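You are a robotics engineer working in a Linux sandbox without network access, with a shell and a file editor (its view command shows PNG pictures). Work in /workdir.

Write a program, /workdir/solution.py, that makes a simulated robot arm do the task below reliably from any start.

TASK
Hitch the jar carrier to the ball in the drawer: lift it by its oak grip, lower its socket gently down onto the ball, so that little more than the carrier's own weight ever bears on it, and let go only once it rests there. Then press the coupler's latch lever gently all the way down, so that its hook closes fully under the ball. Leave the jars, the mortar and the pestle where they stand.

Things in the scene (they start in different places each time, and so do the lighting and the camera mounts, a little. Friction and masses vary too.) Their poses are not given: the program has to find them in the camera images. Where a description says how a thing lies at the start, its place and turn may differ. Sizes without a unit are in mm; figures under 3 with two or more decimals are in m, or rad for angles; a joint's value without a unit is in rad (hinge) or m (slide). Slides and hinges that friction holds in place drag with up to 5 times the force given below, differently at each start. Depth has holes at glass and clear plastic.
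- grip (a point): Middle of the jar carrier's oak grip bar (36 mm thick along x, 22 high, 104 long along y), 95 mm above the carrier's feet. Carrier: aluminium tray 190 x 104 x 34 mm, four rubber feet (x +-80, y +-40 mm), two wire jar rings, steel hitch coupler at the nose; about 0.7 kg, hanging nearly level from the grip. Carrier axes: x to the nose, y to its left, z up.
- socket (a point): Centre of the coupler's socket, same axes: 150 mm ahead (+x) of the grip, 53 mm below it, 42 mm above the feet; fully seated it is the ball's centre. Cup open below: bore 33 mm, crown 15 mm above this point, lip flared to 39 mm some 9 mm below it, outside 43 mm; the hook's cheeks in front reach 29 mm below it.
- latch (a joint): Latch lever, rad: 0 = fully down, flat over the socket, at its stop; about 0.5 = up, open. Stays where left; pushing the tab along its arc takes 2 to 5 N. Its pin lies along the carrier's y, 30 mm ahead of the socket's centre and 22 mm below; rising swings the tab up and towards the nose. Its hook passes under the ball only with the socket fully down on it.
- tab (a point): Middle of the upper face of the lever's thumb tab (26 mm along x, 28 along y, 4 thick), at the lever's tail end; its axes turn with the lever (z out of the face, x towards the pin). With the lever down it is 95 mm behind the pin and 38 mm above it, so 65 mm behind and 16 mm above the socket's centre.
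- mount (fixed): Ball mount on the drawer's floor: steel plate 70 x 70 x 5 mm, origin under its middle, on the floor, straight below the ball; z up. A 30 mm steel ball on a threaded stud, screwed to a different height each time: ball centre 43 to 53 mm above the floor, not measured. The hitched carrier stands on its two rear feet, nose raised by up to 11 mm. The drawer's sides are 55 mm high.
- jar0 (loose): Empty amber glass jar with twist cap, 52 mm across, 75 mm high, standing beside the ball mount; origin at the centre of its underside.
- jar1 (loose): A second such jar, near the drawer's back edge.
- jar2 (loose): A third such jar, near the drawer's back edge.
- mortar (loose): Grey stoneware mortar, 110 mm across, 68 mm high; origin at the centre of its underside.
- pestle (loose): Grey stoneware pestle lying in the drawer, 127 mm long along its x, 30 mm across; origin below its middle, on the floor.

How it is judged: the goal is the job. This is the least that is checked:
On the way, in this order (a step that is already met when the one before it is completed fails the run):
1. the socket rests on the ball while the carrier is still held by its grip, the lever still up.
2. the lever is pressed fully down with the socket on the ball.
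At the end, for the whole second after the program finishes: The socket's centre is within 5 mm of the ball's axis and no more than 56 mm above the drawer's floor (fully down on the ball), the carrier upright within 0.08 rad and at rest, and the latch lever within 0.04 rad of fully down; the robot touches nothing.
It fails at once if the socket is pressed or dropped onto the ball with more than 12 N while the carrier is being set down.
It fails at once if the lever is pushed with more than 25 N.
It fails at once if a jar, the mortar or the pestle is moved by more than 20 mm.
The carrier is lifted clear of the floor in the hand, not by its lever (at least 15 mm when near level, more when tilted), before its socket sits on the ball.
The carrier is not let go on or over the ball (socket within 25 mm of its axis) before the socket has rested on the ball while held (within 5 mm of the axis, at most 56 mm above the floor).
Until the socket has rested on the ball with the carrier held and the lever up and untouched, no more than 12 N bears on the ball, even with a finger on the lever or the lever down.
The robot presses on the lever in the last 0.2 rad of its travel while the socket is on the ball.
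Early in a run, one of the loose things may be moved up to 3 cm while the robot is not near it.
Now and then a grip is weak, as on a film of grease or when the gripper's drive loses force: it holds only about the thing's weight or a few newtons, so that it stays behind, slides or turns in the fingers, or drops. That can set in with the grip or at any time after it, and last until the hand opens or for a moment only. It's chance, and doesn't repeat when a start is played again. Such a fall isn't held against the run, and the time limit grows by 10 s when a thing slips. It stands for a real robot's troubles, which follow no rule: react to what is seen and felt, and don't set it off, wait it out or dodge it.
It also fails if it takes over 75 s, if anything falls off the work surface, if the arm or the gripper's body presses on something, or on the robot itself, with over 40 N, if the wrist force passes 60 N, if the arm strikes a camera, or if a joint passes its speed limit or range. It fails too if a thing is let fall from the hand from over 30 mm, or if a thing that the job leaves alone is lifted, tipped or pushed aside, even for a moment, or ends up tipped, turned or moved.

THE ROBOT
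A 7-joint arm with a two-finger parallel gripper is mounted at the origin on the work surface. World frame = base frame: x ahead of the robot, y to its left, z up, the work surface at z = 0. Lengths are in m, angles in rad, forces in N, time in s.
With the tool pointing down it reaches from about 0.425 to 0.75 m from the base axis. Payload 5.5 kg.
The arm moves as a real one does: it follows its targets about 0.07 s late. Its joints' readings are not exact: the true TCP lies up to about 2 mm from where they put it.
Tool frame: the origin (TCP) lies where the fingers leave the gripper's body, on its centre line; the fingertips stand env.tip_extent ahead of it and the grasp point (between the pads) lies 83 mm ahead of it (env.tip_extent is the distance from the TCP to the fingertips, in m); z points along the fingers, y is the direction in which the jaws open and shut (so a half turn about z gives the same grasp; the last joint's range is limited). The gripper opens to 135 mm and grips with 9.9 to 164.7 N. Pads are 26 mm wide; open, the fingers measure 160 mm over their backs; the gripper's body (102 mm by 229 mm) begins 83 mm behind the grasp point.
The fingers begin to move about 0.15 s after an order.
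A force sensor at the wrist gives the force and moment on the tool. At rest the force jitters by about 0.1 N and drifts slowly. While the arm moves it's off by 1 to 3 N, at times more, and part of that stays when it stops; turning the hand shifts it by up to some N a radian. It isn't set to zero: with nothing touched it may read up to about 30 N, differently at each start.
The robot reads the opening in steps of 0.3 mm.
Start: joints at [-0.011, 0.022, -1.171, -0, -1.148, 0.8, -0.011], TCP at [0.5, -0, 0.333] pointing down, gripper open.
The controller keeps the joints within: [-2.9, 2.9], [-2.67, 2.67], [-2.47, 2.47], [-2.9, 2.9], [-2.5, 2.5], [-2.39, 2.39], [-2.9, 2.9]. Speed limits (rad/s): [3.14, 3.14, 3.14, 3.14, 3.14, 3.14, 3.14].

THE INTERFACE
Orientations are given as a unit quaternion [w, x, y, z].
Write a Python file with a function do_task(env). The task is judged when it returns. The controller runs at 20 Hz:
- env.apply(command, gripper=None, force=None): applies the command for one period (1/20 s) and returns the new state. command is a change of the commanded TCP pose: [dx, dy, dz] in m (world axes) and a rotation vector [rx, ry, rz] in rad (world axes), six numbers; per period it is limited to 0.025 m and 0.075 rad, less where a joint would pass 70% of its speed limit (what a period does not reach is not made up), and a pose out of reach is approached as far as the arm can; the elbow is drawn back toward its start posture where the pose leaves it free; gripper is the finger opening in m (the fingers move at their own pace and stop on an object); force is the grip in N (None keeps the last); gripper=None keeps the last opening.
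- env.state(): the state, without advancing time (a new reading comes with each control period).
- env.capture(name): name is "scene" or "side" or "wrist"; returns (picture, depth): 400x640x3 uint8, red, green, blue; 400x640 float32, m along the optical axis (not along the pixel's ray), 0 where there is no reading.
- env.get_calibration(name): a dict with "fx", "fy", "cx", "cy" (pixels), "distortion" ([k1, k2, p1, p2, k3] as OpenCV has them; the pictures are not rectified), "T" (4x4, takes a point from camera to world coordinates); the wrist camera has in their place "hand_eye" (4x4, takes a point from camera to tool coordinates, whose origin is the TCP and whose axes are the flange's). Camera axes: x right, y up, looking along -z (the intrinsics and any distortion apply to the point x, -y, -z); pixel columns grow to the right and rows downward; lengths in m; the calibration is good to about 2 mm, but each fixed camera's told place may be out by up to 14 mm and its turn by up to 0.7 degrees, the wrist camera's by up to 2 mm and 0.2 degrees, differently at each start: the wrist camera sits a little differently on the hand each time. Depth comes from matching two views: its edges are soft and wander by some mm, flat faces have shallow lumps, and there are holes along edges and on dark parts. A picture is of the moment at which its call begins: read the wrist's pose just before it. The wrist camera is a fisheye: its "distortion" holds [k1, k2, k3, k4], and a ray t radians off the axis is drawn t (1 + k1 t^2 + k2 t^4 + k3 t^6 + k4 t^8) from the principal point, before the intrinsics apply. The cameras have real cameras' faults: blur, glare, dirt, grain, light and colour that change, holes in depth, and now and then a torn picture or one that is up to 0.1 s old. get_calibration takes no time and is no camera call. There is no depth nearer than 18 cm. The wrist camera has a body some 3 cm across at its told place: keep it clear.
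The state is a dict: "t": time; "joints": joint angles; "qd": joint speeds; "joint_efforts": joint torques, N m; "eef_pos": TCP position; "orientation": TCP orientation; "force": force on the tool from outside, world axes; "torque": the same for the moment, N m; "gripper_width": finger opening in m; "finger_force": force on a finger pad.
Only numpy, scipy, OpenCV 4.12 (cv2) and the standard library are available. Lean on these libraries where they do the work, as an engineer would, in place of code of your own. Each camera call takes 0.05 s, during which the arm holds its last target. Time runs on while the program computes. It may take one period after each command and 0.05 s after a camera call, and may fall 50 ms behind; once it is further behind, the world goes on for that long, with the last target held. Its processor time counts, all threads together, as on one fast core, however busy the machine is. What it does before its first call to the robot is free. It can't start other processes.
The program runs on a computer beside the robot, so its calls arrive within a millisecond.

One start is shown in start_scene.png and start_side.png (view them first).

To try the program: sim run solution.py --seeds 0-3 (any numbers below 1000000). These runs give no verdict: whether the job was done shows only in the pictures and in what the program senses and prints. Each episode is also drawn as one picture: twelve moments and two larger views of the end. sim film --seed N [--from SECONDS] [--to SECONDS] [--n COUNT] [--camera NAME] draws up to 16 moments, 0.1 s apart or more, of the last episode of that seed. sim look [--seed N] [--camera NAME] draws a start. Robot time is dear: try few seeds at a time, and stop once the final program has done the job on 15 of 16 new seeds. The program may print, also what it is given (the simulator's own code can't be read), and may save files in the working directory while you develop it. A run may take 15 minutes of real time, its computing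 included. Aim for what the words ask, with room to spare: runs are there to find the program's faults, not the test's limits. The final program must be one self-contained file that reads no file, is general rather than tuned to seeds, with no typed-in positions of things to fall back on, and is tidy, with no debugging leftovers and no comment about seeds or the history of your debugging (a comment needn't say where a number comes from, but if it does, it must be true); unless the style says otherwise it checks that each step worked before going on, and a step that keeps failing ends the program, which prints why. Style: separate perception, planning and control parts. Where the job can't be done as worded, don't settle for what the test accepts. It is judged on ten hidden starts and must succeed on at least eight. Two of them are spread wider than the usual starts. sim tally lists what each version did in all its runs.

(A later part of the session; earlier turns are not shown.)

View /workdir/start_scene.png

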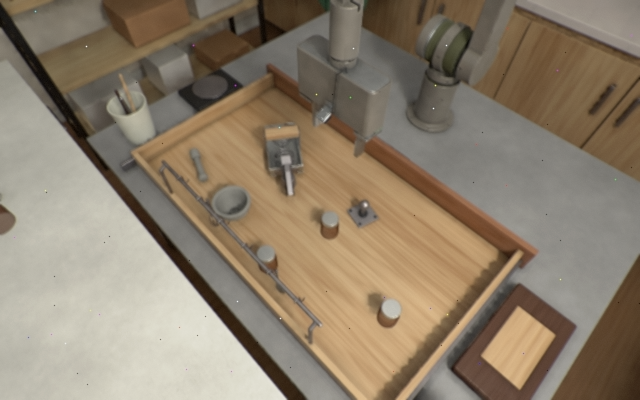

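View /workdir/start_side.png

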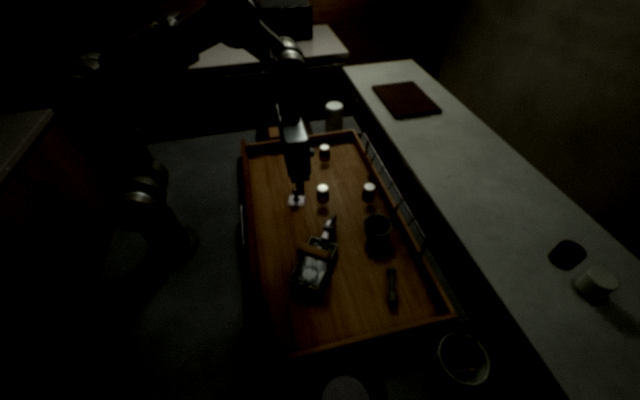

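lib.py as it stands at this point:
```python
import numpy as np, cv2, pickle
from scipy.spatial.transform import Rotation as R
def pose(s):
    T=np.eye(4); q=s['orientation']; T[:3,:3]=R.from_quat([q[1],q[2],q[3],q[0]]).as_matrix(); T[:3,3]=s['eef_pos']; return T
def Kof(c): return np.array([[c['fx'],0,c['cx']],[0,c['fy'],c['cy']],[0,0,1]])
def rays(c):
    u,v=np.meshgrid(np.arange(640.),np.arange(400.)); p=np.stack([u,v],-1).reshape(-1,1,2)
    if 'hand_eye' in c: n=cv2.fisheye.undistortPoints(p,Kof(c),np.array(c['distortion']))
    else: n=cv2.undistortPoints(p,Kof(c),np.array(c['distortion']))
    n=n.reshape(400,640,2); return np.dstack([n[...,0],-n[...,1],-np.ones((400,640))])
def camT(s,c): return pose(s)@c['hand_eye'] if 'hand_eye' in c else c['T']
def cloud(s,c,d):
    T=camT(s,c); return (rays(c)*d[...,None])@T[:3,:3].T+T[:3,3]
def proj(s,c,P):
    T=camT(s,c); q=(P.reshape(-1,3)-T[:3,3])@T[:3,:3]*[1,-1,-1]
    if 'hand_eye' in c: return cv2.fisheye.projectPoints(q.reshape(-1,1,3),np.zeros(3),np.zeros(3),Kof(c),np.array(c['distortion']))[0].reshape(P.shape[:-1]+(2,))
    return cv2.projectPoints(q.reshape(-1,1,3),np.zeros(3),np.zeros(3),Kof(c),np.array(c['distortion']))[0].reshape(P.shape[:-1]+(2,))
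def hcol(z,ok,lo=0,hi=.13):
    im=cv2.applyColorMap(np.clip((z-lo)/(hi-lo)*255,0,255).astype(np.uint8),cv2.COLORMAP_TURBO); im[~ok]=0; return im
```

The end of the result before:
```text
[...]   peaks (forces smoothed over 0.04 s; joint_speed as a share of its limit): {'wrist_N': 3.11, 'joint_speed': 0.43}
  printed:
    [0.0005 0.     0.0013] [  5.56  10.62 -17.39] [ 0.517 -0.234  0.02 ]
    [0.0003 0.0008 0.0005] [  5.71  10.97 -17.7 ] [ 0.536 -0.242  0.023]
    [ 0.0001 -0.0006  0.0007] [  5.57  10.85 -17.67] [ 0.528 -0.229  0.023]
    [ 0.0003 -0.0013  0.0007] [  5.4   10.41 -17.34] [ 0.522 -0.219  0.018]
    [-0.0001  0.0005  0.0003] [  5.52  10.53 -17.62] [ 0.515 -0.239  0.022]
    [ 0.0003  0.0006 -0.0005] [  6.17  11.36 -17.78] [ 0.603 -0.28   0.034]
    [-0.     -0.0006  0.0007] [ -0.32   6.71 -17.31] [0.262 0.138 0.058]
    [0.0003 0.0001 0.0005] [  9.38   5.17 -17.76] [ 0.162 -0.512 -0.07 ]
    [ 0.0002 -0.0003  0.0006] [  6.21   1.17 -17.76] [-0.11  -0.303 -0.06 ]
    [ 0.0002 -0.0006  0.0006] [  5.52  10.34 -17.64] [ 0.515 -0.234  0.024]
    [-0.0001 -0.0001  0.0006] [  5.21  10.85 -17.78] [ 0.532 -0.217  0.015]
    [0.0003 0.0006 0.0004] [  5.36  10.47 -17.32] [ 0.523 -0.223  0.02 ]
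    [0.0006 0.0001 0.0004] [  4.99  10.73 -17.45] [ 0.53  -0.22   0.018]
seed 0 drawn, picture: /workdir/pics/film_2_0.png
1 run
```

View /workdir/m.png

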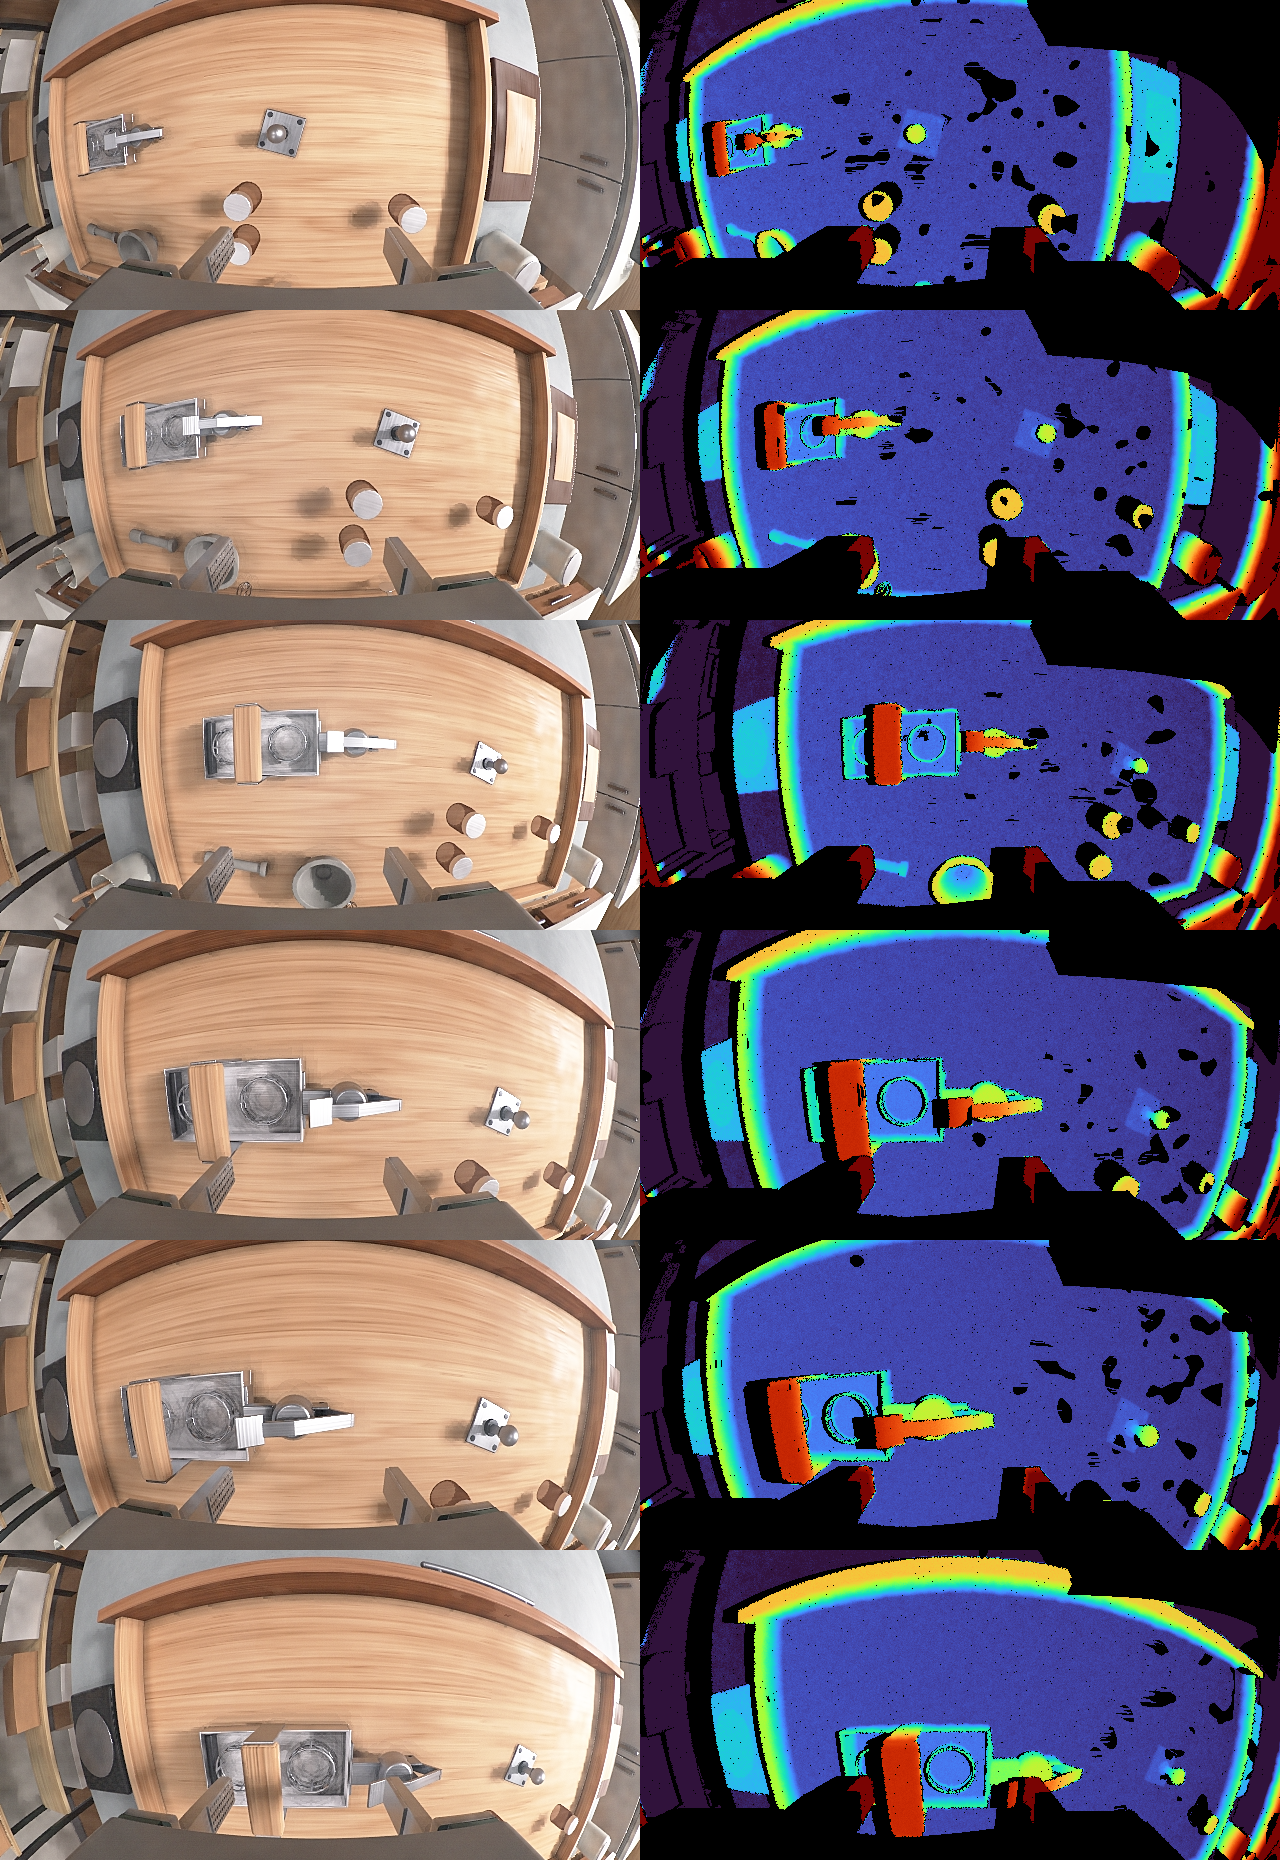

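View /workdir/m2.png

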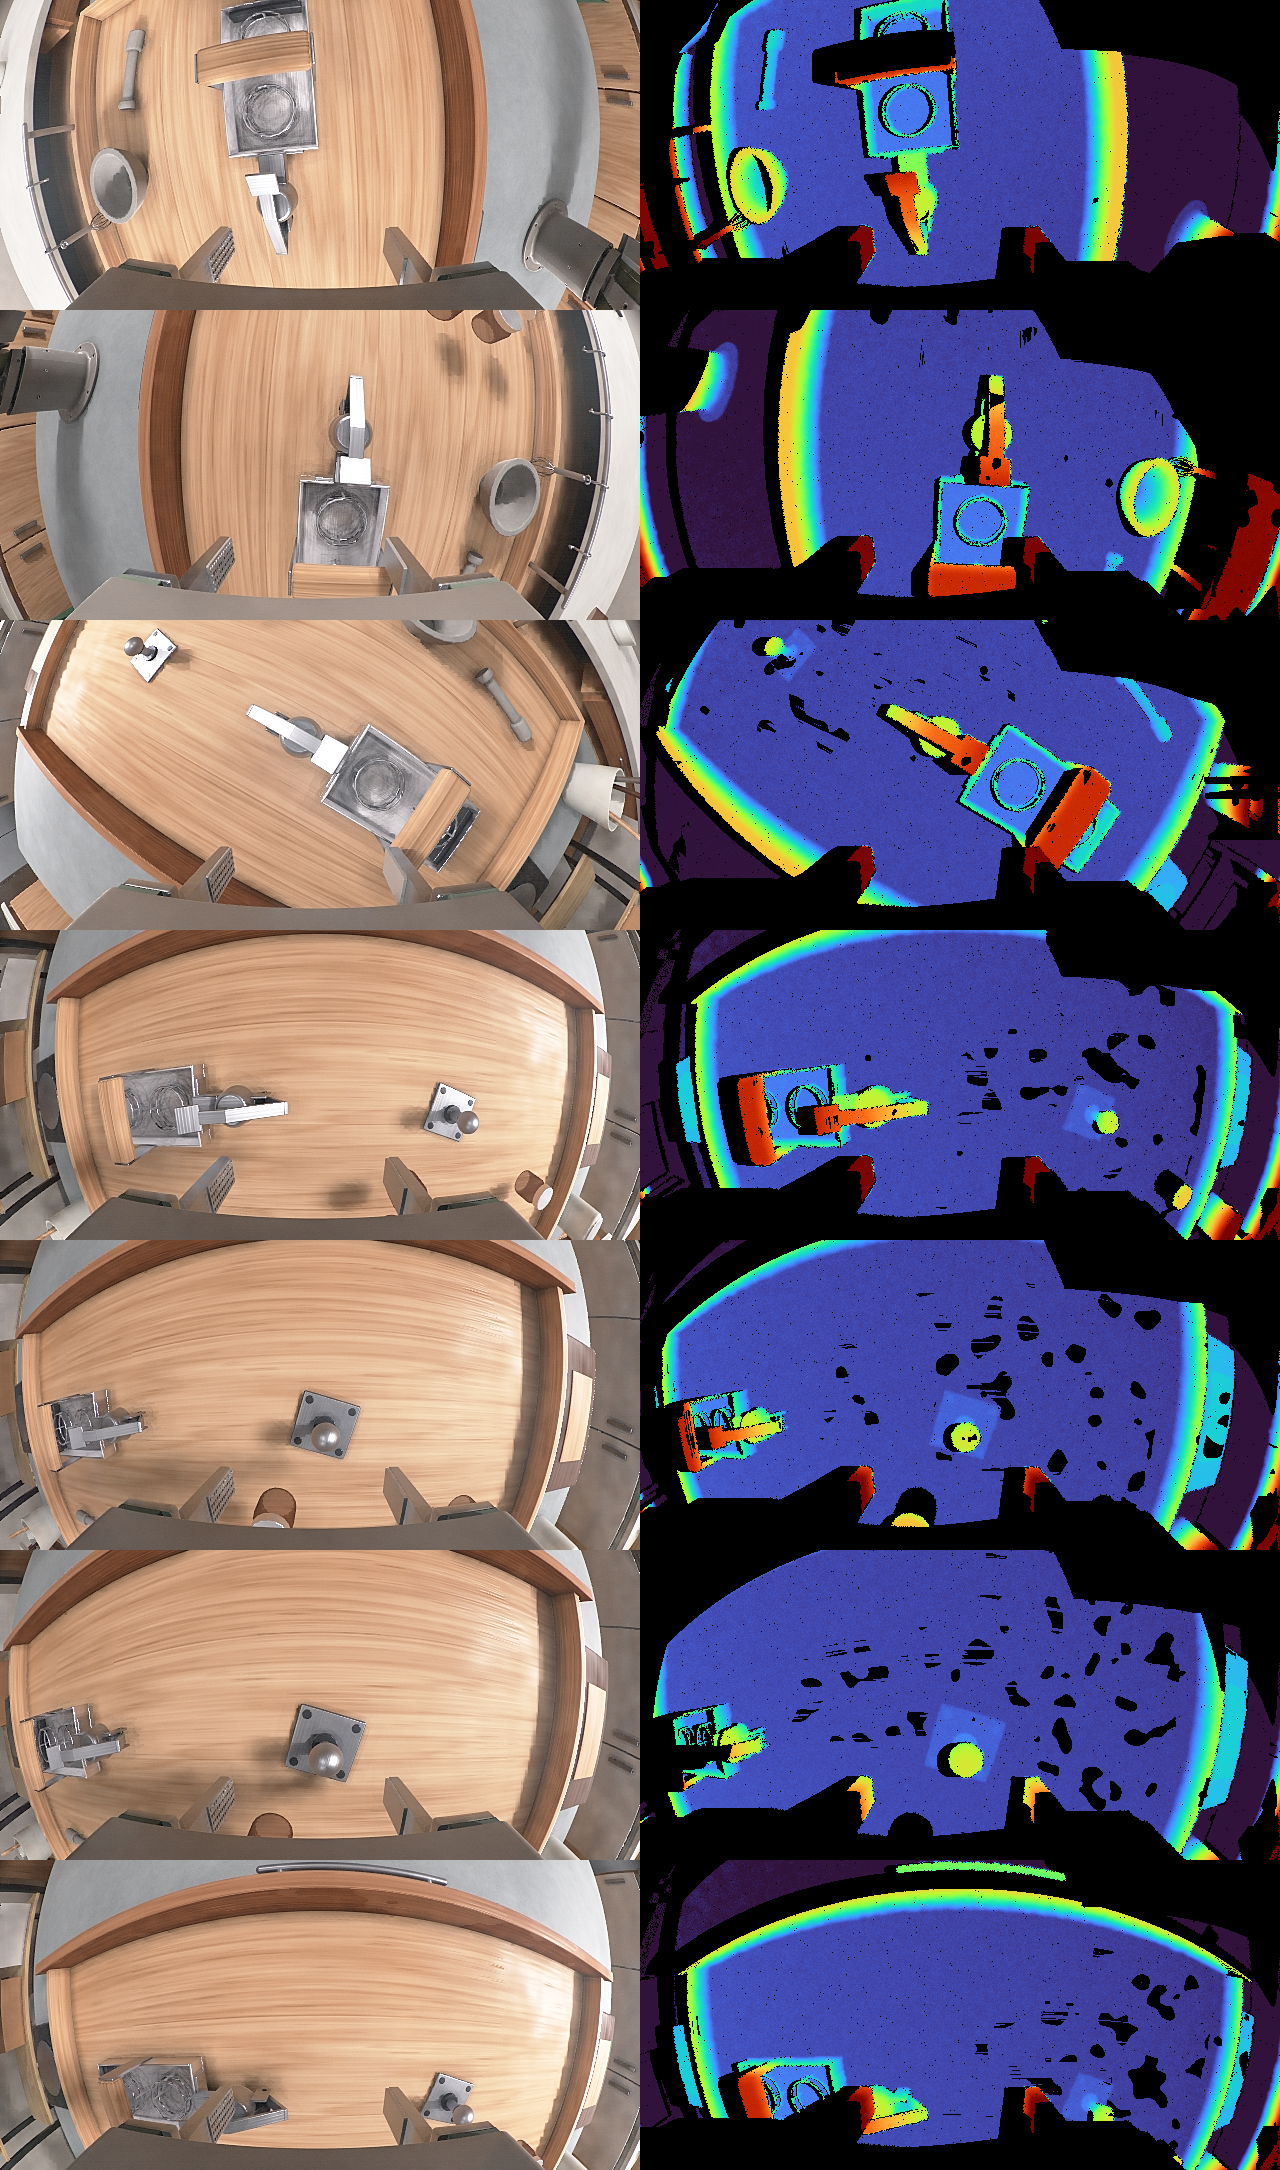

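```bash
cd /workdir; cat > a1.py <<'E'
from lib import *
from scipy.optimize import least_squares
c,sh,log=pickle.load(open('data/p1.pkl','rb'))
A=[];C=[]
for i,(s,(im,d)) in enumerate(sh):
    P=cloud(s,c,d); ok=d>0
    f=ok&(abs(P[...,2]-.009)<.004)&(abs(P[...,0]-.55)<.15)&(abs(P[...,1])<.35); F=P[f]
    pl=np.linalg.lstsq(np.c_[F[:,:2]-[.55,0],np.ones(len(F))],F[:,2],rcond=None)[0]
    g=ok&(abs(P[...,2]-.115)<.004)&(abs(P[...,0]-.53)<.08)&(abs(P[...,1]+.26)<.04); G=P[g]
    r=cv2.minAreaRect((G[:,:2]*1000).astype(np.float32)) if len(G)>5 else None
    b=ok&(np.linalg.norm(P-[.55,.14,.062],axis=-1)<.025)&(P[...,2]>.055); B=P[b]
    if len(B)>10:
        o=least_squares(lambda x:np.linalg.norm(B-x,axis=1)-.015,[.55,.14,.055],loss='soft_l1',f_scale=.0005); bb=(np.round(o.x*1000,1),len(B),round(o.fun.std()*1000,2))
    else: bb=None
    print(i,np.round(pl*1000,1),r and np.round(np.hstack(r),1),np.round(np.median(G[:,2])*1000,1),bb)
    if i in (3,4,5,6,7,8,9,10):
        m=ok&(abs(P[...,0]-.53)<.08)&(abs(P[...,1]+.2)<.18)&(P[...,2]>.012)&(P[...,2]<.122); A.append(P[m]);C.append(im[m])
A=np.vstack(A);C=np.vstack(C)
L=A[(A[:,1]>-.16)&(A[:,2]>.08)]; print(np.polyfit(L[:,1],L[:,0],1))
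pickle.dump((A,C),open('data/fused.pkl','wb'))
o=pickle.load(open('data/p0_0.pkl','rb'));s,cc,(im,d)=o['scene'];P=cloud(s,cc,d)
m=(d>0)&(P[...,0]>.65)&(P[...,0]<.9)&(abs(P[...,1])<.4)&(P[...,2]>.12);print(np.percentile(P[m],[0,2,50,98,100],axis=0))
ims=[cv2.resize(sh[i][1][0][y:y+110,x:x+160,::-1],None,fx=5,fy=5,interpolation=cv2.INTER_CUBIC) for i,x,y in [(5,220,125),(13,150,180),(6,320,160),(12,20,130)]]
cv2.imwrite('m.png',np.vstack([np.hstack(ims[:2]),np.hstack(ims[2:])]))
E
python3 a1.py
```

View /workdir/m.png

```text
0 [ 3.8 -5.3  9.5] [ 5.360e+02 -2.698e+02  1.091e+02  3.820e+01  3.000e-01] 116.8 (array([556.5, 145.4,  60. ]), 179, np.float64(1.68))
1 [ 3.8 -4.2 10. ] [ 535.7 -267.8  107.6   38.1    0.8] 116.7 (array([556.2, 144.8,  60.3]), 272, np.float64(0.7))
2 [ 3.3 -5.2  9.1] [ 5.389e+02 -2.842e+02  1.094e+02  3.200e+01  4.000e-01] 116.5 (array([555.3, 145.1,  59.4]), 251, np.float64(0.78))
3 [ 2.5 -5.4  8.1] [ 538.3 -284.6  107.8   30.8    0. ] 115.8 (array([554.5, 145.4,  57.5]), 142, np.float64(1.12))
4 [ 2.8 -5.7  8.5] [ 535.6 -284.6  104.5   33.6    2.2] 116.3 (array([555. , 146.2,  58.6]), 198, np.float64(0.94))
5 [ 3.1 -5.7  8.9] [ 538.9 -283.7  110.    32.6    0. ] 116.6 (array([555.4, 145.4,  59.3]), 302, np.float64(0.83))
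6 [ 2.1 -5.8  8.2] [ 538.3 -284.3  109.5   31.3    0. ] 116.0 (array([555.2, 146.5,  57.7]), 155, np.float64(0.99))
7 [ 5.5 -2.5  9.5] [ 538.5 -272.1   13.4  108.3   87.9] 113.4 None
8 [-1.5 -4.3  8.5] [ 538.4 -274.5  122.3   43.7   21.5] 115.7 None
9 [-0.5 -0.7  9.3] [ 539.5 -284.2   32.    99.1   89.7] 115.6 (array([551. , 145.9,  61. ]), 247, np.float64(1.18))
10 [ 3.3 -5.6  9.2] [ 539.  -283.3   33.4  109.8   90. ] 116.7 (array([554.8, 146.2,  59.5]), 374, np.float64(0.69))
11 [ 4.  -4.8 10.2] [ 5.395e+02 -2.814e+02  1.044e+02  3.570e+01  4.000e-01] 117.4 (array([555.6, 145.7,  60.7]), 595, np.float64(0.51))
12 [ 3.9 -4.8 10.3] None nan (array([555.4, 145.9,  60.8]), 916, np.float64(0.51))
13 [ 3.6 -5.6  9.5] [ 508.8 -283.2   51.1   33.8    0.7] 116.7 (array([555.9, 146. ,  60.4]), 248, np.float64(0.8))
[0.07593543 0.54784853]
[[ 0.81332884 -0.32706998  0.12000595]
 [ 0.82259092 -0.29477125  0.12885972]
 [ 0.84298771  0.055748    0.18602951]
 [ 0.86313934  0.29301669  0.19305068]
 [ 0.86801874  0.30060081  0.19599769]]
numpy/_core/fromnumeric.py:3860: RuntimeWarning: Mean of empty slice.
  return _methods._mean(a, axis=axis, dtype=dtype,
numpy/_core/_methods.py:144: RuntimeWarning: invalid value encountered in scalar divide
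  ret = ret.dtype.type(ret / rcount)
```

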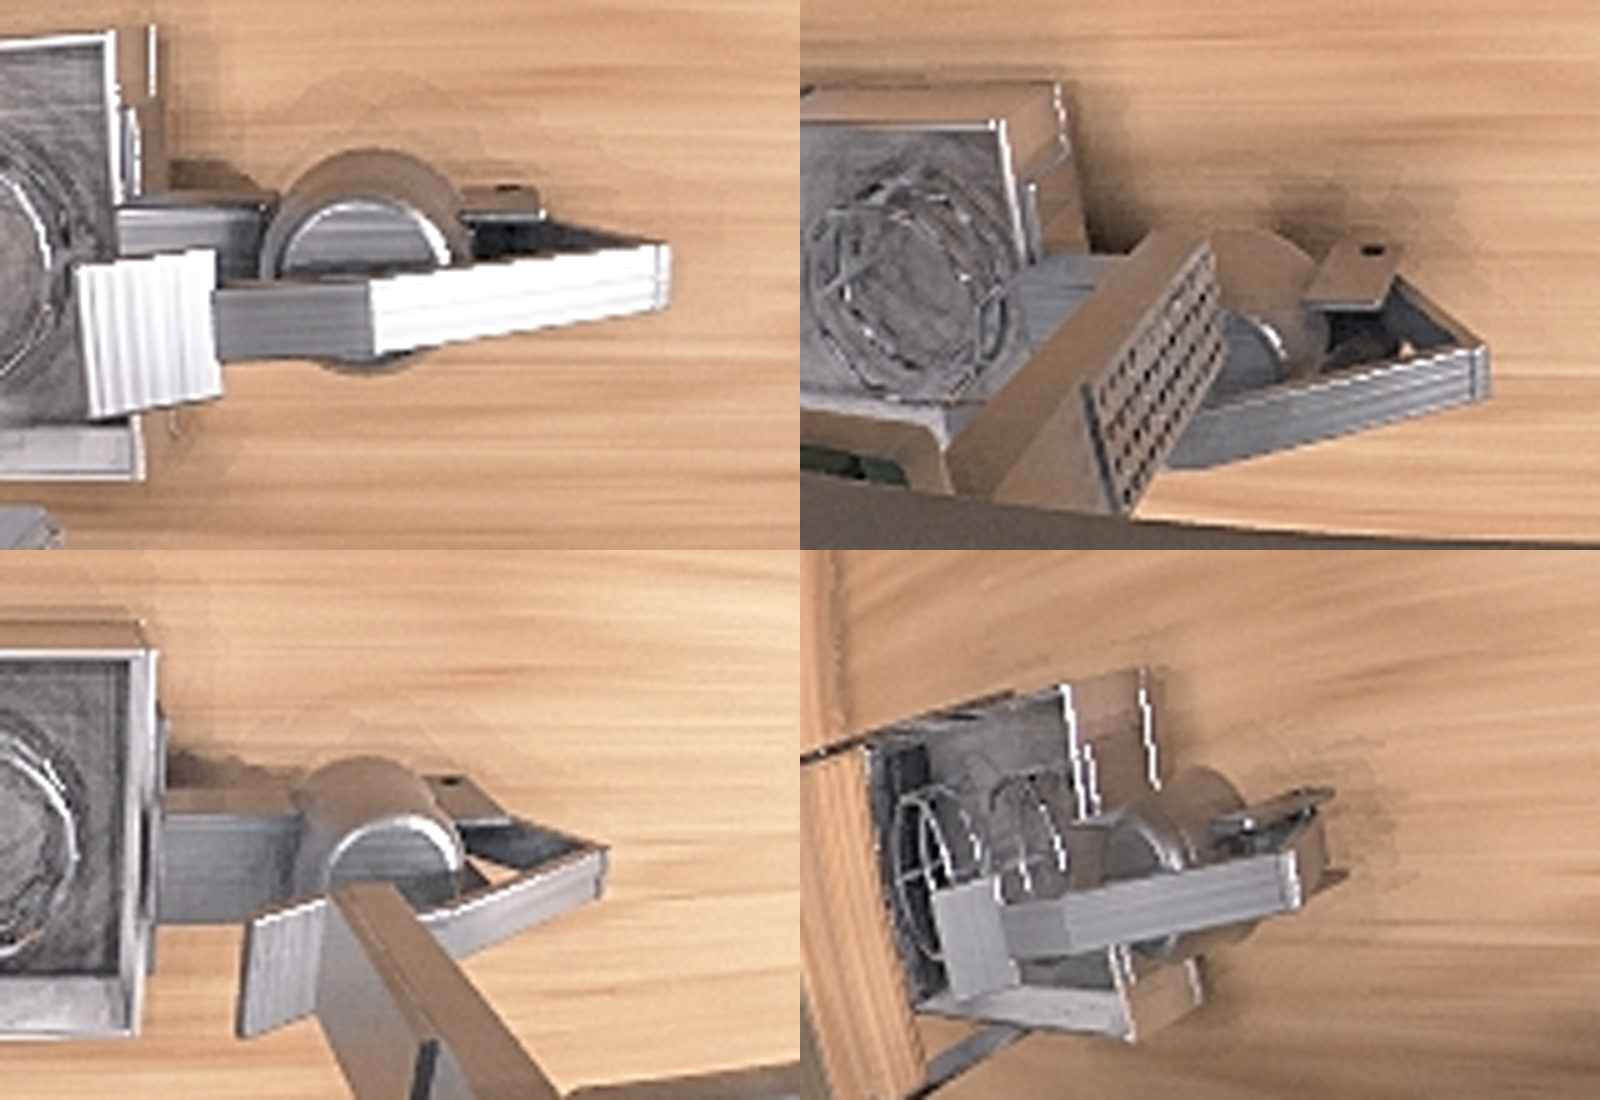

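```bash
cd /workdir; cat >> lib.py <<'E'
def ortho(P,ax,lo,hi,col,sc=5):
    W,H=[int((h-l)*sc) for l,h in zip(lo,hi)]; im=np.full((H,W,3),255,np.uint8)
    for x in range(int(np.ceil(lo[0]/10))*10,hi[0],10):
        u=int((x-lo[0])*sc); cv2.line(im,(u,0),(u,H),(215,215,215)); cv2.putText(im,str(x),(u,12),0,.35,(0,0,0))
    for y in range(int(np.ceil(lo[1]/10))*10,hi[1],10):
        v=int((hi[1]-y)*sc); cv2.line(im,(0,v),(W,v),(215,215,215)); cv2.putText(im,str(y),(0,v),0,.35,(0,0,0))
    u=((P[:,ax[0]]-lo[0])*sc).astype(int); v=((hi[1]-P[:,ax[1]])*sc).astype(int); m=(u>=0)&(u<W-1)&(v>=0)&(v<H-1)
    col=np.broadcast_to(col,(len(P),3))
    for a in (0,1):
        for b in (0,1): im[v[m]+a,u[m]+b]=col[m]
    return im
E
cat > a2.py <<'E'
from lib import *
A,C=pickle.load(open('data/fused.pkl','rb'))
A=A.copy(); A[:,2]-=.0087+.003*(A[:,0]-.55)-.005*A[:,1]
Q=R.from_euler('z',-np.pi/2).apply(A-[.5385,-.284,.095])*1000
o=np.argsort(Q[:,2]);Q=Q[o]
col=hcol(Q[:,2:3],np.ones((len(Q),1),bool),-95,15)[:,0]
m=abs(Q[:,1])<4
cy=hcol(abs(Q[:,1:2]),np.ones((len(Q),1),bool),0,60)[:,0]
cv2.imwrite('m.png',np.vstack([ortho(Q,(0,1),(-110,-70),(230,70),col),ortho(Q[m],(0,2),(-110,-100),(230,25),(0,0,0)),ortho(Q[~m],(0,2),(-110,-100),(230,25),cy[~m])]))
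E
python3 a2.py
```

View /workdir/m.png

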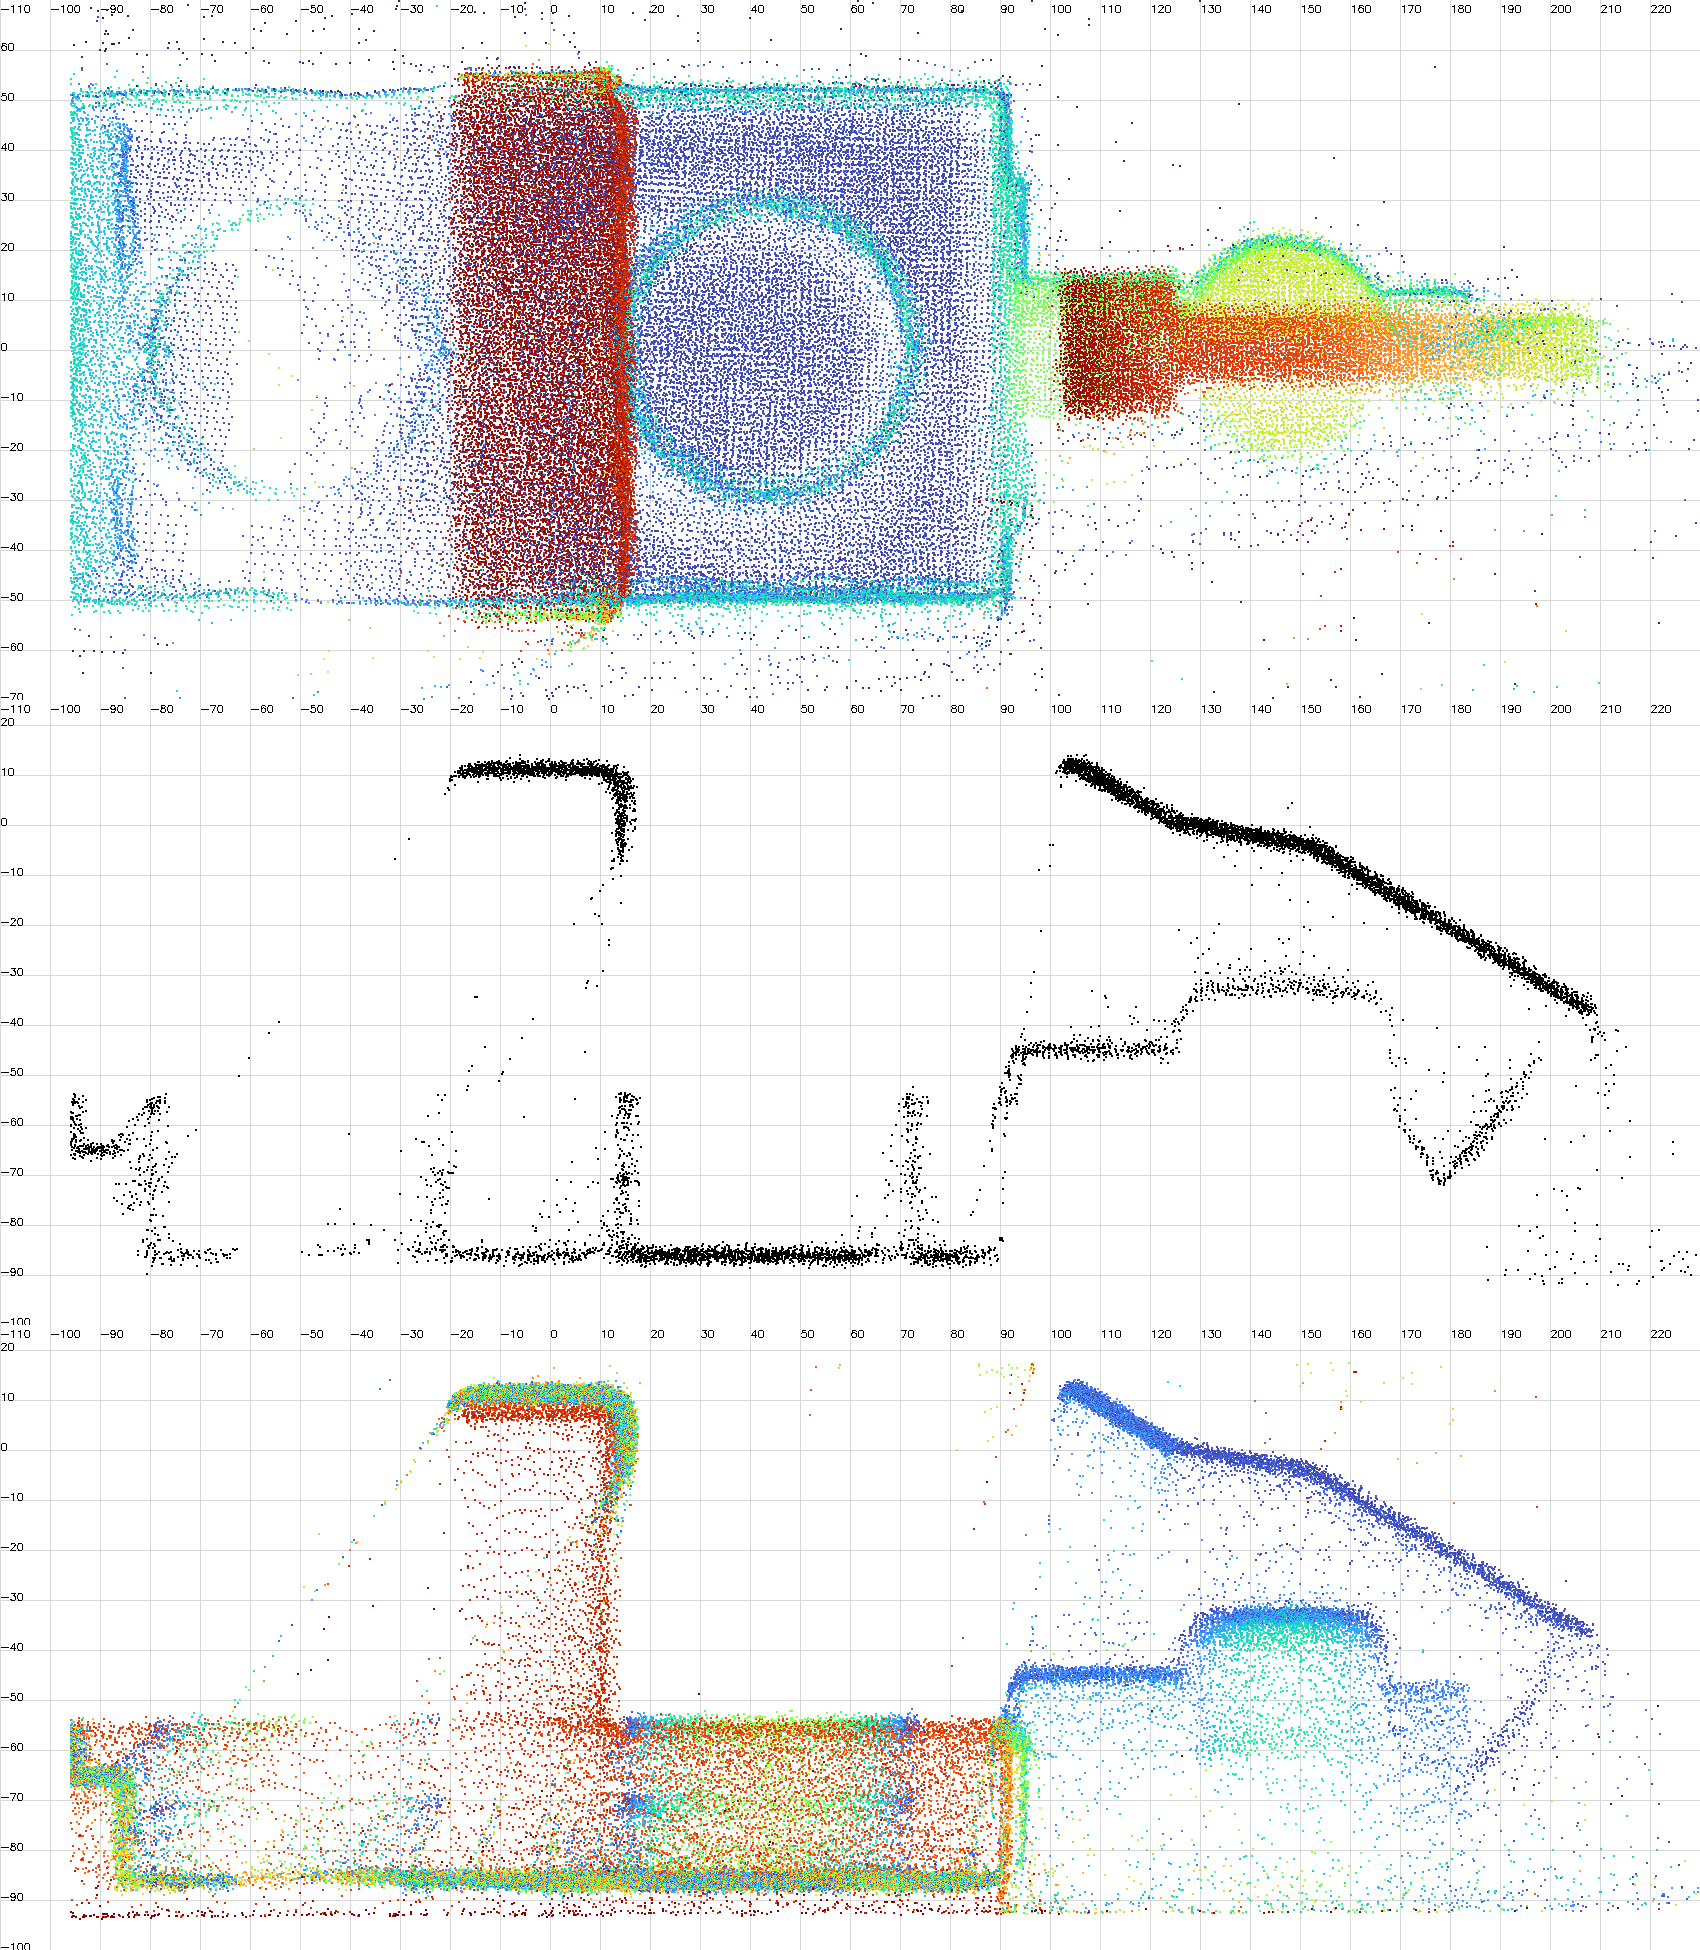

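```bash
cd /workdir; cat > part1.py <<'E'
"""Hitch the jar carrier to the ball in the drawer and close the coupler's latch.

Perception fits geometric models to the wrist camera's depth, planning chooses the
hand poses and the route, control moves the arm and makes the force-guided contacts,
and the task part runs the steps and checks each one. Units are m, rad, N and s;
poses are 4x4 matrices in the world frame unless their name says otherwise.
"""
from collections import deque
from dataclasses import dataclass

import cv2
import numpy as np
from scipy import ndimage
from scipy.optimize import least_squares
from scipy.spatial import cKDTree
from scipy.spatial.transform import Rotation

MM = 1e-3
UP = np.array([0.0, 0.0, 1.0])

# Carrier frame: origin in the middle of the grip, x to the nose, z up.
GRIP_HEIGHT = 95 * MM
GRIP_THICKNESS = 36 * MM
SOCKET = np.array([150, 0, -53]) * MM
REAR_FEET = np.array([-80, 0, -95]) * MM
PIN = SOCKET + np.array([30, 0, -22]) * MM
CHEEK_DEPTH = 29 * MM
CARRIER_WEIGHT = 0.7 * 9.81
# Lever frame: origin on the pin, axes as the carrier's when the lever is down.
TAB = np.array([-95, 0, 38]) * MM
TAB_TAIL = TAB - np.array([13, 0, 0]) * MM
LEVER_OPEN = 0.5
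BALL_RADIUS = 15 * MM


class StepFailed(Exception):
    """A step did not work; the message says why."""


# ----------------------------------------------------------------------------
# Geometry
# ----------------------------------------------------------------------------

def make_pose(position=(0, 0, 0), rotvec=(0, 0, 0)):
    pose = np.eye(4)
    pose[:3, :3] = Rotation.from_rotvec(rotvec).as_matrix()
    pose[:3, 3] = position
    return pose


def from_frame(pose, points):
    return points @ pose[:3, :3].T + pose[:3, 3]


def to_frame(pose, points):
    return (points - pose[:3, 3]) @ pose[:3, :3]


def moved(pose, shift, rotvec=(0, 0, 0)):
    """The pose turned about its own origin and shifted, both in world axes."""
    result = make_pose(pose[:3, 3] + shift, rotvec)
    result[:3, :3] = result[:3, :3] @ pose[:3, :3]
    return result


def difference(start, end):
    """The shift and the rotation vector that take one pose to another."""
    turn = Rotation.from_matrix(end[:3, :3] @ start[:3, :3].T)
    return end[:3, 3] - start[:3, 3], turn.as_rotvec()


def heading_of(pose):
    return np.arctan2(pose[1, 0], pose[0, 0])


def tilt_of(pose):
    return np.arccos(np.clip(pose[2, 2], -1, 1))


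def lever_frame(angle):
    """The lever's pose in the carrier frame."""
    return make_pose(PIN, (0, angle, 0))


# ----------------------------------------------------------------------------
# Perception
# ----------------------------------------------------------------------------

@dataclass
class Cloud:
    points: np.ndarray
    heights: np.ndarray  # of each point above the drawer's floor

    @property
    def floor(self):
        return float(np.median(self.points[::20, 2] - self.heights[::20]))

    def __add__(self, other):
        return Cloud(np.vstack([self.points, other.points]),
                     np.concatenate([self.heights, other.heights]))

    def __getitem__(self, selection):
        return Cloud(self.points[selection], self.heights[selection])


@dataclass
class Carrier:
    pose: np.ndarray
    lever: float

    @property
    def socket(self):
        return from_frame(self.pose, SOCKET)


class WristCamera:
    """Turns the wrist camera's depth pictures into point clouds. The arm must be at rest."""

    FRAMES = 3
    EDGE_STEP = 0.05  # depth range within 3x3 pixels, as a share of depth, that marks an edge

    def __init__(self, env):
        self.env = env
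        cal = env.get_calibration("wrist")
        self.hand_eye = np.asarray(cal["hand_eye"])
        matrix = np.array([[cal["fx"], 0, cal["cx"]], [0, cal["fy"], cal["cy"]], [0, 0, 1]])
        pixels = np.dstack(np.meshgrid(np.arange(640.0), np.arange(400.0)))
        self.usable = np.linalg.norm(pixels - matrix[:2, 2], axis=2) < 1.15 * cal["fx"]
        flat = cv2.fisheye.undistortPoints(pixels[self.usable][:, None], matrix,
                                           np.asarray(cal["distortion"]))[:, 0]
        self.rays = np.zeros((400, 640, 3))
        self.rays[self.usable] = np.c_[flat[:, 0], -flat[:, 1], -np.ones(len(flat))]

    def cloud(self, hand):
        depth = self._median_depth()
        kernel = np.ones((3, 3), np.uint8)
        nearest = cv2.erode(np.where(depth > 0, depth, np.float32(10)), kernel)
        smooth = cv2.dilate(depth, kernel) - nearest < self.EDGE_STEP * depth
        good = self.usable & (depth > 0) & smooth
        in_tool = from_frame(self.hand_eye, self.rays[good] * depth[good, None])
        fingers = np.all(np.abs(in_tool) < [0.03, 0.1, self.env.tip_extent + 0.01], axis=1)
        points = from_frame(hand, in_tool[~fingers])
        points = points[(points[:, 2] > -0.02) & (np.hypot(points[:, 0], points[:, 1]) < 1.0)]
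        return Cloud(points, heights_above_floor(points, from_frame(hand, self.hand_eye[:3, 3])))

    def _median_depth(self):
        """Per-pixel median of the frames that have a reading, which outvotes a torn frame."""
        frames = np.sort([self.env.capture("wrist")[1] for _ in range(self.FRAMES)], axis=0)
        middle = self.FRAMES - 1 - np.count_nonzero(frames, axis=0) // 2
        return np.take_along_axis(frames, middle[None], axis=0)[0]


def heights_above_floor(points, eye):
    """Heights above the dominant, nearly level plane below the camera."""
    sample = points[::15]
    sample = sample[np.linalg.norm(sample[:, :2] - eye[:2], axis=1) < 0.3]
    if len(sample) < 200:
        raise StepFailed("the wrist camera gives no depth of the drawer's floor")
    counts, edges = np.histogram(sample[:, 2], np.arange(-0.02, 0.1, 2 * MM))
    plane = np.array([0, 0, edges[counts.argmax()] + MM])
    design = np.c_[sample[:, :2], np.ones(len(sample))]
    for band in (4 * MM, 2.5 * MM, 2 * MM):
        on_floor = np.abs(design @ plane - sample[:, 2]) < band
        plane = np.linalg.lstsq(design[on_floor], sample[on_floor, 2], rcond=None)[0]
    return points[:, 2] - points[:, :2] @ plane[:2] - plane[2]


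def thinned(points, count):
    """At most `count` of the points."""
    if len(points) <= count:
        return points
    return points[np.random.default_rng(0).choice(len(points), count, replace=False)]


def top_view(cloud, cell=4 * MM):
    """The highest point in each cell of a horizontal grid."""
    cloud = cloud[np.argsort(-cloud.heights)]
    cells = np.floor(cloud.points[:, :2] / cell).astype(np.int64)
    return cloud[np.unique(cells @ [1 << 20, 1], return_index=True)[1]]


def clusters(points, least, cell=5 * MM):
    """Groups of at least `least` points that are connected when seen from above."""
    if len(points) == 0:
        return []
    cells = ((points[:, :2] - points[:, :2].min(axis=0)) / cell).astype(int)
    grid = np.zeros(cells.max(axis=0) + 1, bool)
    grid[tuple(cells.T)] = True
    labels = ndimage.label(grid, np.ones((3, 3)))[0][tuple(cells.T)]
    return [points[labels == k] for k in np.flatnonzero(np.bincount(labels) >= least)]


def solid_distance(*excesses):
    """Signed distance to a box or cylinder, from the excess over its half size on each axis."""
    excesses = np.array(excesses)
    return np.linalg.norm(np.maximum(excesses, 0), axis=0) + np.minimum(excesses.max(axis=0), 0)


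def box_distance(xyz, *ranges):
    return solid_distance(*(np.maximum(low - v, v - high) for v, (low, high) in zip(xyz, ranges)))


def body_distance(local):
    """Signed distance from points in the carrier frame to the carrier without its lever."""
    x, y, z = local.T / MM
    half, quarter = (x, np.abs(y), z), (np.abs(x), np.abs(y), z)
    return MM * np.min([
        box_distance(half, (-16, 16), (-50, 50), (-9, 9)) - 2,                   # grip
        box_distance(half, (-14, 14), (52, 54.5), (-88, 9)),                     # its posts
        box_distance(half, (-95, 95), (-52, 52), (-92, -86)),                    # tray bottom
        box_distance(half, (-95, 95), (50, 52), (-88, -54)),                     # tray sides
        box_distance(quarter, (93, 95), (-52, 52), (-88, -54)),                  # tray ends
        box_distance(half, (-95, -82), (-45, 45), (-88, -65)),                   # tail block
        box_distance(half, (93, 98), (-34, 34), (-88, -57)),                     # nose plate
        box_distance(half, (95, 132), (-13, 13), (-60, -45)),                    # tongue
        box_distance(half, (168, 187), (8, 11), (-82, -47)),                     # cheeks
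        solid_distance(np.hypot(x - 150, y) - 17.5, np.abs(z + 49) - 12) - 4,    # cup
        solid_distance(np.abs(np.hypot(np.abs(x) - 47, y) - 29), np.abs(z + 70) - 16),  # rings
    ], axis=0)


def lever_distance(local, angle):
    """Signed distance from points in the carrier frame to the lever."""
    x, y, z = to_frame(lever_frame(angle), local).T / MM
    bar_top = np.interp(x, (-83, -57), (38.5, 49))
    return MM * np.min([
        box_distance((x, y, z), (-108, -82), (-14, 14), (33, 38.4)),             # tab
        box_distance((x, y, z - bar_top), (-83, 8), (-6.5, 6.5), (-6, 0)),       # bar
        box_distance((x, y, z), (1, 8), (-6.5, 6.5), (0, 49)),                   # upright
    ], axis=0)


def carrier_distance(carrier, points):
    local = to_frame(carrier.pose, points)
    return np.minimum(body_distance(local), lever_distance(local, carrier.lever))


def fit_carrier(cloud, guess):
    """The carrier's pose and lever angle near a guess, or None if the model does not fit there."""
    def varied(carrier, change):
        return Carrier(carrier.pose @ make_pose(change[:3], change[3:6]), carrier.lever + change[6])

    def misfit(change, carrier, sample):
        return carrier_distance(varied(carrier, change), sample)

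    def within(carrier, points, margin):
        offset = np.abs(to_frame(carrier.pose, points) - [0.058, 0, -0.04])
        return points[np.all(offset < np.array([0.155, 0.055, 0.055]) + margin, axis=1)]

    points = thinned(within(guess, cloud.points[cloud.heights > 6.5 * MM], 0.04), 5000)
    carrier = guess
    for reach, scale, count in ((35 * MM, 6 * MM, 500), (12 * MM, 2 * MM, 700), (5 * MM, MM, 3000)):
        sample = thinned(points[carrier_distance(carrier, points) < reach], count)
        if len(sample) < 200:
            return None
        fit = least_squares(misfit, np.zeros(7), args=(carrier, sample), loss="cauchy",
                            f_scale=scale, x_scale=[0.01] * 3 + [0.1] * 4, ftol=1e-3, max_nfev=15)
        carrier = varied(carrier, fit.x)
    points = within(carrier, points, 0.0)
    matched = np.abs(carrier_distance(carrier, points)) < 2.5 * MM
    on_coupler = np.linalg.norm(points - carrier.socket, axis=1) < 0.06
    return carrier if matched.mean() > 0.75 and (matched & on_coupler).sum() > 100 else None


def find_carrier(cloud):
    """Try every heading at each patch that is as high as the grip, then fit the best guesses."""
    tops = top_view(cloud[cloud.heights > 6.5 * MM])
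    guesses = []
    for patch in clusters(tops.points[(tops.heights > 0.095) & (tops.heights < 0.15)], 40):
        if np.ptp(patch[:, :2], axis=0).max() > 0.15:
            continue
        grip = np.r_[patch[:, :2].mean(axis=0), np.median(patch[:, 2]) - 11 * MM]
        around = tops.points[np.linalg.norm(tops.points - grip, axis=1) < 0.23][::3]
        for heading in np.radians(np.arange(0, 360, 10)):
            guess = Carrier(make_pose(grip, heading * UP), LEVER_OPEN)
            distances = carrier_distance(guess, around)
            guesses.append((np.exp(-(distances / (8 * MM)) ** 2).sum(), guess))
    for _, guess in sorted(guesses, key=lambda entry: -entry[0])[:4]:
        carrier = fit_carrier(cloud, guess)
        if carrier is not None:
            return carrier
    return None


def fit_ball(cloud, centre):
    """The ball's centre near a guess, or None if no such sphere is seen there."""
    def misfit(candidate, sample):
        return np.linalg.norm(sample - candidate, axis=1) - BALL_RADIUS

    points = cloud.points[misfit(centre, cloud.points) < 0.025]
    for reach, scale in ((12 * MM, 2 * MM), (5 * MM, 0.7 * MM)):
        sample = points[(misfit(centre, points) < reach) & (points[:, 2] > centre[2] - 5 * MM)]
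        if len(sample) < 30:
            return None
        fit = least_squares(misfit, centre, args=(sample,), loss="cauchy", f_scale=scale, x_scale=MM)
        centre = fit.x
    return centre if np.mean(np.abs(fit.fun) < 2 * MM) > 0.7 else None


def find_ball(cloud):
    """The small sphere of the right height that stands over a thin plate."""
    best, best_share = None, 0.4
    for patch in clusters(cloud.points[(cloud.heights > 0.045) & (cloud.heights < 0.09)], 30):
        if np.ptp(patch[:, :2], axis=0).max() > 0.06:
            continue
        guess = np.r_[np.median(patch[:, :2], axis=0), np.percentile(patch[:, 2], 90) - BALL_RADIUS]
        nearby = cloud[np.all(np.abs(cloud.points - guess) < 0.07, axis=1)]
        centre = fit_ball(nearby, guess)
        if centre is None or not 0.038 < centre[2] - nearby.floor < 0.058:
            continue
        radius = np.linalg.norm(nearby.points[:, :2] - centre[:2], axis=1)
        ring = nearby.heights[(radius > 0.02) & (radius < 0.033)]
        plate_share = np.sum(np.abs(ring - 5.5 * MM) < 3 * MM) / max(len(ring), 30)
        if plate_share > best_share:
            best, best_share = centre, plate_share
    return best


def find_obstacles(cloud, carrier, ball):
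    """Top points of all that stands on the floor, other than the carrier and the ball mount."""
    tops = top_view(cloud[cloud.heights > 0.015])
    tops = tops[(carrier_distance(carrier, tops.points) > 0.015)
                & (np.linalg.norm(tops.points[:, :2] - ball[:2], axis=1) > 0.03)]
    neighbours = cKDTree(tops.points).query_ball_point(tops.points, 0.01, return_length=True)
    return tops[neighbours >= 6]
E
cat > a3.py <<'E'
from lib import *
import time, part1 as S
np.set_printoptions(suppress=True,linewidth=150)
c,sh,log=pickle.load(open('data/p1.pkl','rb'))
class E:
    tip_extent=.0942
    def get_calibration(s,n): return c
    def capture(s,n): return s.cur
e=E();t=time.process_time();cam=S.WristCamera(e);print(time.process_time()-t)
cl=[]
for i,(s,sh_) in enumerate(sh):
    e.cur=sh_;t=time.process_time();cl.append(cam.cloud(pose(s)));t0=time.process_time()-t
cl.append(cl[0]+cl[1]+cl[3])
for i,C in enumerate(cl):
    t=time.process_time();k=S.find_carrier(C);t1=time.process_time();b=S.find_ball(C);t2=time.process_time()
    print(i,np.round([t0,t1-t,t2-t1],2),k and (np.round(k.socket*1e3,1),np.round(R.from_matrix(k.pose[:3,:3]).as_euler('ZYX'),3),round(float(k.lever),3)),None if b is None else np.round(b*1e3,1))
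E
python3 a3.py
```

```text
0.048682258000000145
0 [0.13 0.34 0.03] (array([ 537. , -121.5,   52.1]), array([ 1.568,  0.007, -0.006]), 0.535) [556.4 145.6  60. ]
1 [0.13 0.2  0.07] (array([ 537.3, -120.9,   52.6]), array([ 1.564,  0.005, -0.002]), 0.53) [556.1 144.9  60.4]
2 [0.13 0.18 0.09] (array([ 538.8, -138.5,   51.7]), array([ 1.581,  0.006, -0.007]), 0.535) [555.3 145.2  59.5]
3 [0.13 0.18 0.1 ] (array([ 538.3, -138.2,   50.8]), array([ 1.576,  0.007, -0.002]), 0.535) [554.5 145.4  57.5]
4 [0.13 0.17 0.08] (array([ 538.1, -137.7,   51. ]), array([ 1.573,  0.008, -0.001]), 0.534) [555.1 146.3  58.7]
5 [0.13 0.15 0.04] (array([ 538.6, -137.6,   51.4]), array([ 1.57 ,  0.009, -0.003]), 0.535) [555.4 145.4  59.3]
6 [0.13 0.15 0.06] (array([ 538.1, -137.6,   50.7]), array([ 1.571,  0.009, -0.002]), 0.538) [555.  146.7  57.9]
7 [0.13 1.11 0.08] None None
8 [0.13 0.16 0.08] (array([ 536. , -139. ,   50.9]), array([1.572, 0.006, 0.004]), 0.536) None
9 [0.13 0.17 0.14] (array([ 535.4, -137.6,   51.2]), array([1.572, 0.003, 0.   ]), 0.533) [551.1 145.7  60.8]
10 [0.13 0.17 0.06] (array([ 538.8, -137.8,   51.7]), array([ 1.57 ,  0.008, -0.002]), 0.535) [554.7 146.2  59.6]
11 [0.13 0.2  0.09] (array([ 539.3, -137.7,   52.5]), array([ 1.569,  0.007, -0.004]), 0.535) [555.6 145.7  60.7]
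12 [0.13 0.44 0.02] None [555.4 146.1  60.9]
13 [0.13 0.18 0.04] (array([ 538.8, -137.6,   51.8]), array([ 1.571,  0.009, -0.002]), 0.533) [555.9 146.   60.5]
14 [0.13 0.27 0.21] (array([ 537.2, -121.9,   51.8]), array([ 1.567,  0.004, -0.001]), 0.537) [556.3 145.5  60.1]
```

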